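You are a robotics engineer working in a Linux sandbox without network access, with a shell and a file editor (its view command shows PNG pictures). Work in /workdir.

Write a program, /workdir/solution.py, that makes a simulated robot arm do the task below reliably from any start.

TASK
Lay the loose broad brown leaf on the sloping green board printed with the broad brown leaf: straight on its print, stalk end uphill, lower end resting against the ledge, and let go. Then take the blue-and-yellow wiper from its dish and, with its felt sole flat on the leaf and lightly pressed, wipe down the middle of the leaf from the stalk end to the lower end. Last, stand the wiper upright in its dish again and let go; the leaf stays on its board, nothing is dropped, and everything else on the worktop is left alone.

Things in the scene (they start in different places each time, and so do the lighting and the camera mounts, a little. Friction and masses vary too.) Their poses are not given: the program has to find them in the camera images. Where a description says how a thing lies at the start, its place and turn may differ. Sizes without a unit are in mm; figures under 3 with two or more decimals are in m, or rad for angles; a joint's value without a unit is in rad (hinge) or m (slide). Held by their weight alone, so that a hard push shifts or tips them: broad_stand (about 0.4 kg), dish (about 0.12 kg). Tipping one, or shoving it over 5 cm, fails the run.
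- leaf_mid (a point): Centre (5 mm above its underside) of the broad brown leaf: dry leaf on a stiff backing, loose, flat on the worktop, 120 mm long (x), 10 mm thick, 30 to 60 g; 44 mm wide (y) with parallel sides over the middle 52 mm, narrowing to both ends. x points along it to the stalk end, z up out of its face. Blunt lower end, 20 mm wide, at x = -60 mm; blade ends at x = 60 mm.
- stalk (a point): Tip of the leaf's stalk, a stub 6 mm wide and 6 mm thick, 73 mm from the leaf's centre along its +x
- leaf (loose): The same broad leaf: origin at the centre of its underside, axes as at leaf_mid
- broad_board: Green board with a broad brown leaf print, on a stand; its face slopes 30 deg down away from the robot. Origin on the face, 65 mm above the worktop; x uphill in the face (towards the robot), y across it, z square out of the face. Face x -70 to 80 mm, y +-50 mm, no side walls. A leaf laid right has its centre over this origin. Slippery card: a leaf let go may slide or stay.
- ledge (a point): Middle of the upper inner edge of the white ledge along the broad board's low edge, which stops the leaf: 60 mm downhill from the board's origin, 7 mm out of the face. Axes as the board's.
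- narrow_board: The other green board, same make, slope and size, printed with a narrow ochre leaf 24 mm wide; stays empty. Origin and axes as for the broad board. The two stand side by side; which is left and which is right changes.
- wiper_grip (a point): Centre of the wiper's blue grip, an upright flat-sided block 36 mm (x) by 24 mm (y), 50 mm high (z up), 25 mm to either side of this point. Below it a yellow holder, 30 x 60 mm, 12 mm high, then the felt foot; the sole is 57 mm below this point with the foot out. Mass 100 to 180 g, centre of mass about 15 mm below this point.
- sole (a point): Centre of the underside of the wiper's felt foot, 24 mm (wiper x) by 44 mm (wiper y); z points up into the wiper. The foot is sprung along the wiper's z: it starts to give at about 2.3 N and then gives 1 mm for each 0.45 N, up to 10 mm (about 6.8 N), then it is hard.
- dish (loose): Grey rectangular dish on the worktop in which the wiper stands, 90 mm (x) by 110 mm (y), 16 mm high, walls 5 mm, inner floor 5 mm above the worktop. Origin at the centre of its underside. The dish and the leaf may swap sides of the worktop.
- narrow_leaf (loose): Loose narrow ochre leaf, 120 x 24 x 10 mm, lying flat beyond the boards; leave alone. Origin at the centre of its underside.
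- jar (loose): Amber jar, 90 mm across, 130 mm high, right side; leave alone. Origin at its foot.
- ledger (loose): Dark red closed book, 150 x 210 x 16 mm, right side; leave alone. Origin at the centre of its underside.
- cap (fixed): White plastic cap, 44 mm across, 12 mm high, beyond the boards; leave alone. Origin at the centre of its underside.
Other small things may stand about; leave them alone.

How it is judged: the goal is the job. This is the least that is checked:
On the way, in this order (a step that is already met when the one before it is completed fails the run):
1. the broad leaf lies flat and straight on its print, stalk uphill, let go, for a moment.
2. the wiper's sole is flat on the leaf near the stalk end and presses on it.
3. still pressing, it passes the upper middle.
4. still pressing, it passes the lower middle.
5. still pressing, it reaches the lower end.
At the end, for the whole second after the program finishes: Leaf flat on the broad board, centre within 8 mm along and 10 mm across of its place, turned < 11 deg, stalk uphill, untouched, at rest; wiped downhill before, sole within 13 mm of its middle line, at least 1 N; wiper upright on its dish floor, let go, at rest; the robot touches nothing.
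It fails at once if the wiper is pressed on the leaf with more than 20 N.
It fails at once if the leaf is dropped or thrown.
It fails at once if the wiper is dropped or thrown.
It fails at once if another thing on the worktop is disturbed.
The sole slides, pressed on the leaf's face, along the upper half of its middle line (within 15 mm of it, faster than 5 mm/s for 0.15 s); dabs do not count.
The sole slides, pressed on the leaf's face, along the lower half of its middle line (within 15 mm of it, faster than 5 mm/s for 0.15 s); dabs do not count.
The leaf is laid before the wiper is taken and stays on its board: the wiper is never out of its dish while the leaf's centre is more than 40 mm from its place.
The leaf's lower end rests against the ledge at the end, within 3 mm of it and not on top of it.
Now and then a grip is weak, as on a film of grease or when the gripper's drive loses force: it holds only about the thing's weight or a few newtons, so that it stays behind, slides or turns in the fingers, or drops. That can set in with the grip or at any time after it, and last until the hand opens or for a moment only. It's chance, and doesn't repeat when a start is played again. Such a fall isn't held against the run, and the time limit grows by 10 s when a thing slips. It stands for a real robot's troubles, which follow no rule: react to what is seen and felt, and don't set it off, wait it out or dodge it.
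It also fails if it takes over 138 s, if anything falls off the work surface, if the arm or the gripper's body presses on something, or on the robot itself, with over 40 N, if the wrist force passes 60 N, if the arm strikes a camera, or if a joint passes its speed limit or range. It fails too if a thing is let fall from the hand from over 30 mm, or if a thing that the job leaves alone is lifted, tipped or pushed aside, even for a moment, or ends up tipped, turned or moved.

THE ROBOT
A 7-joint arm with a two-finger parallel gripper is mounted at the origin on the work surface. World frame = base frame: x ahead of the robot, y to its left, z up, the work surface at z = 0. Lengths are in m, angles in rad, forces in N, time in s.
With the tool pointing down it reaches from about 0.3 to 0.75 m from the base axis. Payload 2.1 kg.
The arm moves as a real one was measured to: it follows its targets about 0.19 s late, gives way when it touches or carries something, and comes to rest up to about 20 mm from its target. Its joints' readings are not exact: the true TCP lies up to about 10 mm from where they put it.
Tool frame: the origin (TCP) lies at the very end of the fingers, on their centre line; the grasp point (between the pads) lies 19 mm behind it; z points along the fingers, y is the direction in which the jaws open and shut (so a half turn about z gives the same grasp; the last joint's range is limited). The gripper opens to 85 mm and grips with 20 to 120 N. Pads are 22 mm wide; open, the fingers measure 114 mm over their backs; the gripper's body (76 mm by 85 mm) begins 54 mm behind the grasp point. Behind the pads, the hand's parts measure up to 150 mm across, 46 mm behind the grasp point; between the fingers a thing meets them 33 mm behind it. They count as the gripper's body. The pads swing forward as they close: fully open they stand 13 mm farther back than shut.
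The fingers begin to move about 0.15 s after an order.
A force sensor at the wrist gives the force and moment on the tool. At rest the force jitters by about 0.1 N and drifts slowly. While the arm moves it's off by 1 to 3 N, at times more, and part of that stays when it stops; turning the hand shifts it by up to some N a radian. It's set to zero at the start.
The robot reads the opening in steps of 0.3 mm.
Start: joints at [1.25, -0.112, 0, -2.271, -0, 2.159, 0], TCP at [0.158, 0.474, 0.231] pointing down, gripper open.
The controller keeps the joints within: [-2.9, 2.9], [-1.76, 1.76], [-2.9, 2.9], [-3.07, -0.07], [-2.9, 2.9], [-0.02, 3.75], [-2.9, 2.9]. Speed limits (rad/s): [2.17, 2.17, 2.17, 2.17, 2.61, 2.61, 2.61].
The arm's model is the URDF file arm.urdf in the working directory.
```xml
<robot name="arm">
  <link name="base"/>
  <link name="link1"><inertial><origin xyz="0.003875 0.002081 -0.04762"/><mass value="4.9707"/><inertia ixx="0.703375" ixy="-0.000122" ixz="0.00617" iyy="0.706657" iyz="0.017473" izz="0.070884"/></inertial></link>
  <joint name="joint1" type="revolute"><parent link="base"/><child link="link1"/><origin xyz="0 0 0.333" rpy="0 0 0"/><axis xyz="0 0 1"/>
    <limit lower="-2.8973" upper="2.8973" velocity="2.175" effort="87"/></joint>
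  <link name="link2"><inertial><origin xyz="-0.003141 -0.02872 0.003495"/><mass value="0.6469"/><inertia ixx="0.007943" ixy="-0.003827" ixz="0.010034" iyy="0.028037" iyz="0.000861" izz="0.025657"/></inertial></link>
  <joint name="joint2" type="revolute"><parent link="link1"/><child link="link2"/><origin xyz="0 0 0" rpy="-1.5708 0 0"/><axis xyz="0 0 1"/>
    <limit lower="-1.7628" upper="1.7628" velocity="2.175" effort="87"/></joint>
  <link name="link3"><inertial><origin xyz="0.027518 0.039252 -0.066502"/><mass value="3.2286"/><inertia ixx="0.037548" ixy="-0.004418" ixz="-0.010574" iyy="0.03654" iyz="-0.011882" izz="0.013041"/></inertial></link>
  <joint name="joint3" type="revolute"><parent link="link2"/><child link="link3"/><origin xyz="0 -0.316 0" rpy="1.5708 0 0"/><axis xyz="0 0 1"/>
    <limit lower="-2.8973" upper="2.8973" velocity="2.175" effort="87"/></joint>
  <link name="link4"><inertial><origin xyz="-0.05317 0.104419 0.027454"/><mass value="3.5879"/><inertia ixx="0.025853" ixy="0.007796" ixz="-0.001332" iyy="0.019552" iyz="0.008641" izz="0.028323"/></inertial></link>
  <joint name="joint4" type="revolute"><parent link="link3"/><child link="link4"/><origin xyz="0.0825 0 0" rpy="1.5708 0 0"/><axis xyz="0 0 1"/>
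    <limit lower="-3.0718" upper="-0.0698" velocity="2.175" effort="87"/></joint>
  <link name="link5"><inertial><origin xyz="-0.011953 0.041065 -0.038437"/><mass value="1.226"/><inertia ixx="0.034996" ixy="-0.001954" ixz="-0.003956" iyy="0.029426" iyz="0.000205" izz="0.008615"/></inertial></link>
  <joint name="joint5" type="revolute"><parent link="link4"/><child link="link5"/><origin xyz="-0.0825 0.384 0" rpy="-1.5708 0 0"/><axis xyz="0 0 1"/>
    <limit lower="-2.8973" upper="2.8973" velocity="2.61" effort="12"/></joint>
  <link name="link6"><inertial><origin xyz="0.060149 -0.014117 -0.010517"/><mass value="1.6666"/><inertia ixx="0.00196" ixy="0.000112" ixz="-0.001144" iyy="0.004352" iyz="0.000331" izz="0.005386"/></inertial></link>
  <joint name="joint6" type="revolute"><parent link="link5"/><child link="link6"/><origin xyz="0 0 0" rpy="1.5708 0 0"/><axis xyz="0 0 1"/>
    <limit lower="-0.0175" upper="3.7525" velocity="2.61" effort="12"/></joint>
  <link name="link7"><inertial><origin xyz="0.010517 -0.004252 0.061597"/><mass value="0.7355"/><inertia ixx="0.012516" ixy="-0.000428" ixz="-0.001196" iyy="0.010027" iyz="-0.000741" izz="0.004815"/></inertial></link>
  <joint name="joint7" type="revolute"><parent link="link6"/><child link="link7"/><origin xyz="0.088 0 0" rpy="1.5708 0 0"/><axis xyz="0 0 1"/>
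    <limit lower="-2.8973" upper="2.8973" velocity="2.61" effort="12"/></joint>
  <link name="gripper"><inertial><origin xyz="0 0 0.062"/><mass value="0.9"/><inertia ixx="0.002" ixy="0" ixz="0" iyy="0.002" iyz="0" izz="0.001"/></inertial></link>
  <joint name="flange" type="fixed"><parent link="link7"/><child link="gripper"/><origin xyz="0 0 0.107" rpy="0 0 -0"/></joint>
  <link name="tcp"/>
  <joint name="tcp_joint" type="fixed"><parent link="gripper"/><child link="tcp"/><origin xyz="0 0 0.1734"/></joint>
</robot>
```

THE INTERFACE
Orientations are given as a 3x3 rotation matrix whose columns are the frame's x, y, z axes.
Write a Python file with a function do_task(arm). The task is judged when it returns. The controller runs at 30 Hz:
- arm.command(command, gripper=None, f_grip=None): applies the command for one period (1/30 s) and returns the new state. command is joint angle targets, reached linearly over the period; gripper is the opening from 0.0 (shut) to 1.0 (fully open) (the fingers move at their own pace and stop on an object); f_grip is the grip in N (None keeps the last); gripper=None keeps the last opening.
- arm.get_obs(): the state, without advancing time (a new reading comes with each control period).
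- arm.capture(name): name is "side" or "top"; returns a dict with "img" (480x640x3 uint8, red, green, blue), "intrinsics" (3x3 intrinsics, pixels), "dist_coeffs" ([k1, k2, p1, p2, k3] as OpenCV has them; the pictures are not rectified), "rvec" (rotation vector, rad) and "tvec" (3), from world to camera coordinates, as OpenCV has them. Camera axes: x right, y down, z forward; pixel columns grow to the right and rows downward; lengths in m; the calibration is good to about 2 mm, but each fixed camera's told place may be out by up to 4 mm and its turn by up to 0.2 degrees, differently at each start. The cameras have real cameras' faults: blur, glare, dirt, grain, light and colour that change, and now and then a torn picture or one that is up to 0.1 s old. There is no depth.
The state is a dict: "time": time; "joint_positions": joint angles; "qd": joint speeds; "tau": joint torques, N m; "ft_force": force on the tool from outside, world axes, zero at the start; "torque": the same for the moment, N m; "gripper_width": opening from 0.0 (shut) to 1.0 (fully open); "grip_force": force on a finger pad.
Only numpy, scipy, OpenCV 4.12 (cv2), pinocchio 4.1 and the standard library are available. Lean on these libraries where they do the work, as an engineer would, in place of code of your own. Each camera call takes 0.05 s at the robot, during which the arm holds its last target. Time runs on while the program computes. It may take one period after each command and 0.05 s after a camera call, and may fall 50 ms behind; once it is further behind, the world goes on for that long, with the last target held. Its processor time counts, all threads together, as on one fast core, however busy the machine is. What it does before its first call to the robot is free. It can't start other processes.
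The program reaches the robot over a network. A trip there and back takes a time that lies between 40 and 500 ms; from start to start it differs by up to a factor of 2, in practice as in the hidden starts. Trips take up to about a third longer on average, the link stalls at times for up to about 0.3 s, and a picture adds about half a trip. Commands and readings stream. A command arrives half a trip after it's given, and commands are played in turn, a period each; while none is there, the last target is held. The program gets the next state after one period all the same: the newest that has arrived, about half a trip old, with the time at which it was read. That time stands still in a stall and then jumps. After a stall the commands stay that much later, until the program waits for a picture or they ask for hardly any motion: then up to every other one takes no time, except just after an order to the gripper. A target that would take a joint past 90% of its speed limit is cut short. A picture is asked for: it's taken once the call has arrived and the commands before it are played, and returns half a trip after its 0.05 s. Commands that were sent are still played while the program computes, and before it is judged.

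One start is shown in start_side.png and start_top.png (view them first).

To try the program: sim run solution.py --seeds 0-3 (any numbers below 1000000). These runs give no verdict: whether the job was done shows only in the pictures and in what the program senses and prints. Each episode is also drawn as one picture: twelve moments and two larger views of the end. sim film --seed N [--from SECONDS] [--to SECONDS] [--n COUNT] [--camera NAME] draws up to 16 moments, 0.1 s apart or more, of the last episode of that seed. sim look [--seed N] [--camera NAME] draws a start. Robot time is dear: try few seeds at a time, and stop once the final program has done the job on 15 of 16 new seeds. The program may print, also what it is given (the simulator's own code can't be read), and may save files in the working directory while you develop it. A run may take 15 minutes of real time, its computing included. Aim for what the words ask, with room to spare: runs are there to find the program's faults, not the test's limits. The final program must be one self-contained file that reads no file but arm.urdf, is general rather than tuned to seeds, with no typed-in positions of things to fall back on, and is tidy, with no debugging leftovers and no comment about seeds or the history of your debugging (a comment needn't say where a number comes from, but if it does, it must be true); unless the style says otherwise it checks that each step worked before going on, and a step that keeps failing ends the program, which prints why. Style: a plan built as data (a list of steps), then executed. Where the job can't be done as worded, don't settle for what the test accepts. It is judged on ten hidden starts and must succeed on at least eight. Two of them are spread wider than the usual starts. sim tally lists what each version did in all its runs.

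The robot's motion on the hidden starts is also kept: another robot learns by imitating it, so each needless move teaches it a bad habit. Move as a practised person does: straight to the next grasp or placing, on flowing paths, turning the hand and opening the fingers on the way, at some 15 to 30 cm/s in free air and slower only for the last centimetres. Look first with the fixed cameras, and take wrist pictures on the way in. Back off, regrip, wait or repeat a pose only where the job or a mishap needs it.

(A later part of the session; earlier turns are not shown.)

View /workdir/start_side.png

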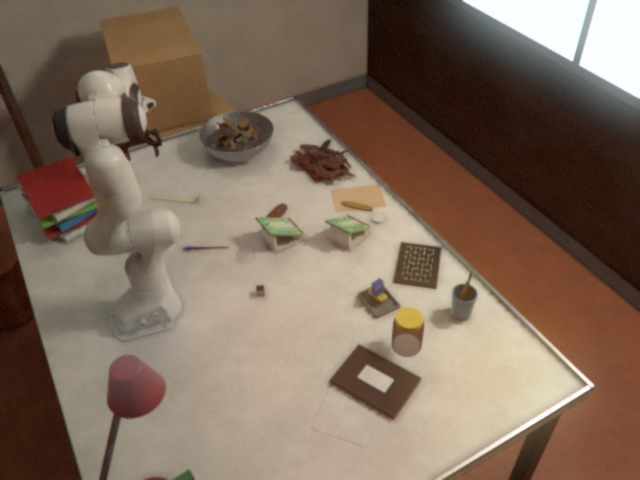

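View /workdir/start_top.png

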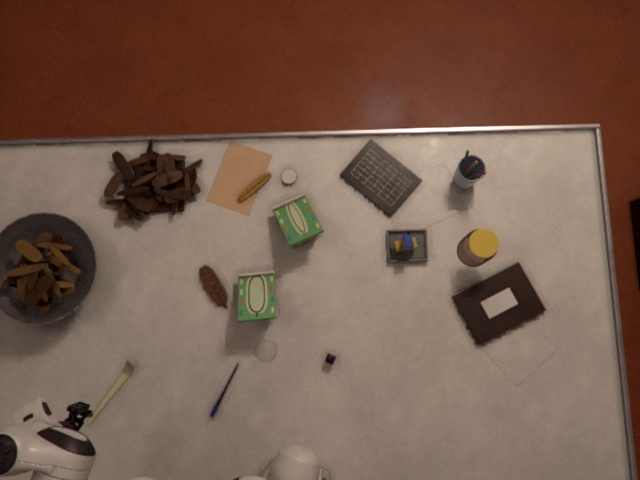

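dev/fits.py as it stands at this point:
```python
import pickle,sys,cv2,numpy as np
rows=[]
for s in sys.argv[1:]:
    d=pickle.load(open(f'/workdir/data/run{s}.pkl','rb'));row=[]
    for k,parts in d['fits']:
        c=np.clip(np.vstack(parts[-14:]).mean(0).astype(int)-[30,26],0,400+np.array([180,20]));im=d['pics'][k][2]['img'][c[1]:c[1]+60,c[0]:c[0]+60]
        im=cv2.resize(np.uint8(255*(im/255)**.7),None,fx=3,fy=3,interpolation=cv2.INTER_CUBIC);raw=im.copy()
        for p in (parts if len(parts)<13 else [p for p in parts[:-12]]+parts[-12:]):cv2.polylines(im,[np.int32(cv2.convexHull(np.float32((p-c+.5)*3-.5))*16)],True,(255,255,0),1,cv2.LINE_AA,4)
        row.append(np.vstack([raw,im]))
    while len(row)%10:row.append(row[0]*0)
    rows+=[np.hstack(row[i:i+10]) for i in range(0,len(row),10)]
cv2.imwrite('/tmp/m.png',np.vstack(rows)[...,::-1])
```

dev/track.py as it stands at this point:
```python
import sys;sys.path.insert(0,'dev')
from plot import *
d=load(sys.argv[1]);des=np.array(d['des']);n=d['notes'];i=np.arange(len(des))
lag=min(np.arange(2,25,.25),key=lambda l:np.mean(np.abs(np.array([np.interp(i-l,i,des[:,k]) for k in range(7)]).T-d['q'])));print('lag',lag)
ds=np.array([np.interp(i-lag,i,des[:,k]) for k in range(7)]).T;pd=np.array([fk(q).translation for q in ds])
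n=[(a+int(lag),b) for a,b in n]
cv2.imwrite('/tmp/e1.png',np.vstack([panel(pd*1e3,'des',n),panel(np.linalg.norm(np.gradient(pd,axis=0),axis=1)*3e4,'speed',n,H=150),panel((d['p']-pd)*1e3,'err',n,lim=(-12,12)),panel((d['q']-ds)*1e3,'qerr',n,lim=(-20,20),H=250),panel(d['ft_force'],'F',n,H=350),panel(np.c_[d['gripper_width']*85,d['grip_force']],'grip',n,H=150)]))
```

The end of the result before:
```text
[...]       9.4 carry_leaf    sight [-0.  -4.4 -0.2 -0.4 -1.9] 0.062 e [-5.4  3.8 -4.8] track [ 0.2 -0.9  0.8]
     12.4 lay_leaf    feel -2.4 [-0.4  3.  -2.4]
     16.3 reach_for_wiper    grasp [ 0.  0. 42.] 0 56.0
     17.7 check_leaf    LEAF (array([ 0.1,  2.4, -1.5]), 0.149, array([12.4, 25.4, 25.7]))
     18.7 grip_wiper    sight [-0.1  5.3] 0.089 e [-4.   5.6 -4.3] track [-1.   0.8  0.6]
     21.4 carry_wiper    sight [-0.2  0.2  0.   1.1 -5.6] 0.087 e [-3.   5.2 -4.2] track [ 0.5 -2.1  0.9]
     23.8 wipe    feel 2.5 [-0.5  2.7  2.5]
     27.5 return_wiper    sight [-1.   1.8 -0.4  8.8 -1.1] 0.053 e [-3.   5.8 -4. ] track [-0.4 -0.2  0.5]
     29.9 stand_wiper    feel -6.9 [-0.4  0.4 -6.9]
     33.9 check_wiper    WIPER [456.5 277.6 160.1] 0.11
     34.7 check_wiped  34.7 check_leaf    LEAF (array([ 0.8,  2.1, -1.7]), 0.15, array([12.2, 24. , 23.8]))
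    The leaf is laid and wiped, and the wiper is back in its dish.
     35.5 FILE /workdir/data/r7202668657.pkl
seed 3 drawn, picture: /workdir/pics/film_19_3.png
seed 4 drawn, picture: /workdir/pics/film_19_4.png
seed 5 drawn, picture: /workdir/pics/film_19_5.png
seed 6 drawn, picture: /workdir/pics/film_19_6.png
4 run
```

```bash
cd /workdir; python3 dev/fits.py 3 4 5 6; python3 dev/track.py data/run6.pkl
```

View /tmp/m.png

View /tmp/e1.png

View /workdir/pics/film_19_5.png

```text
lag 17.0
```

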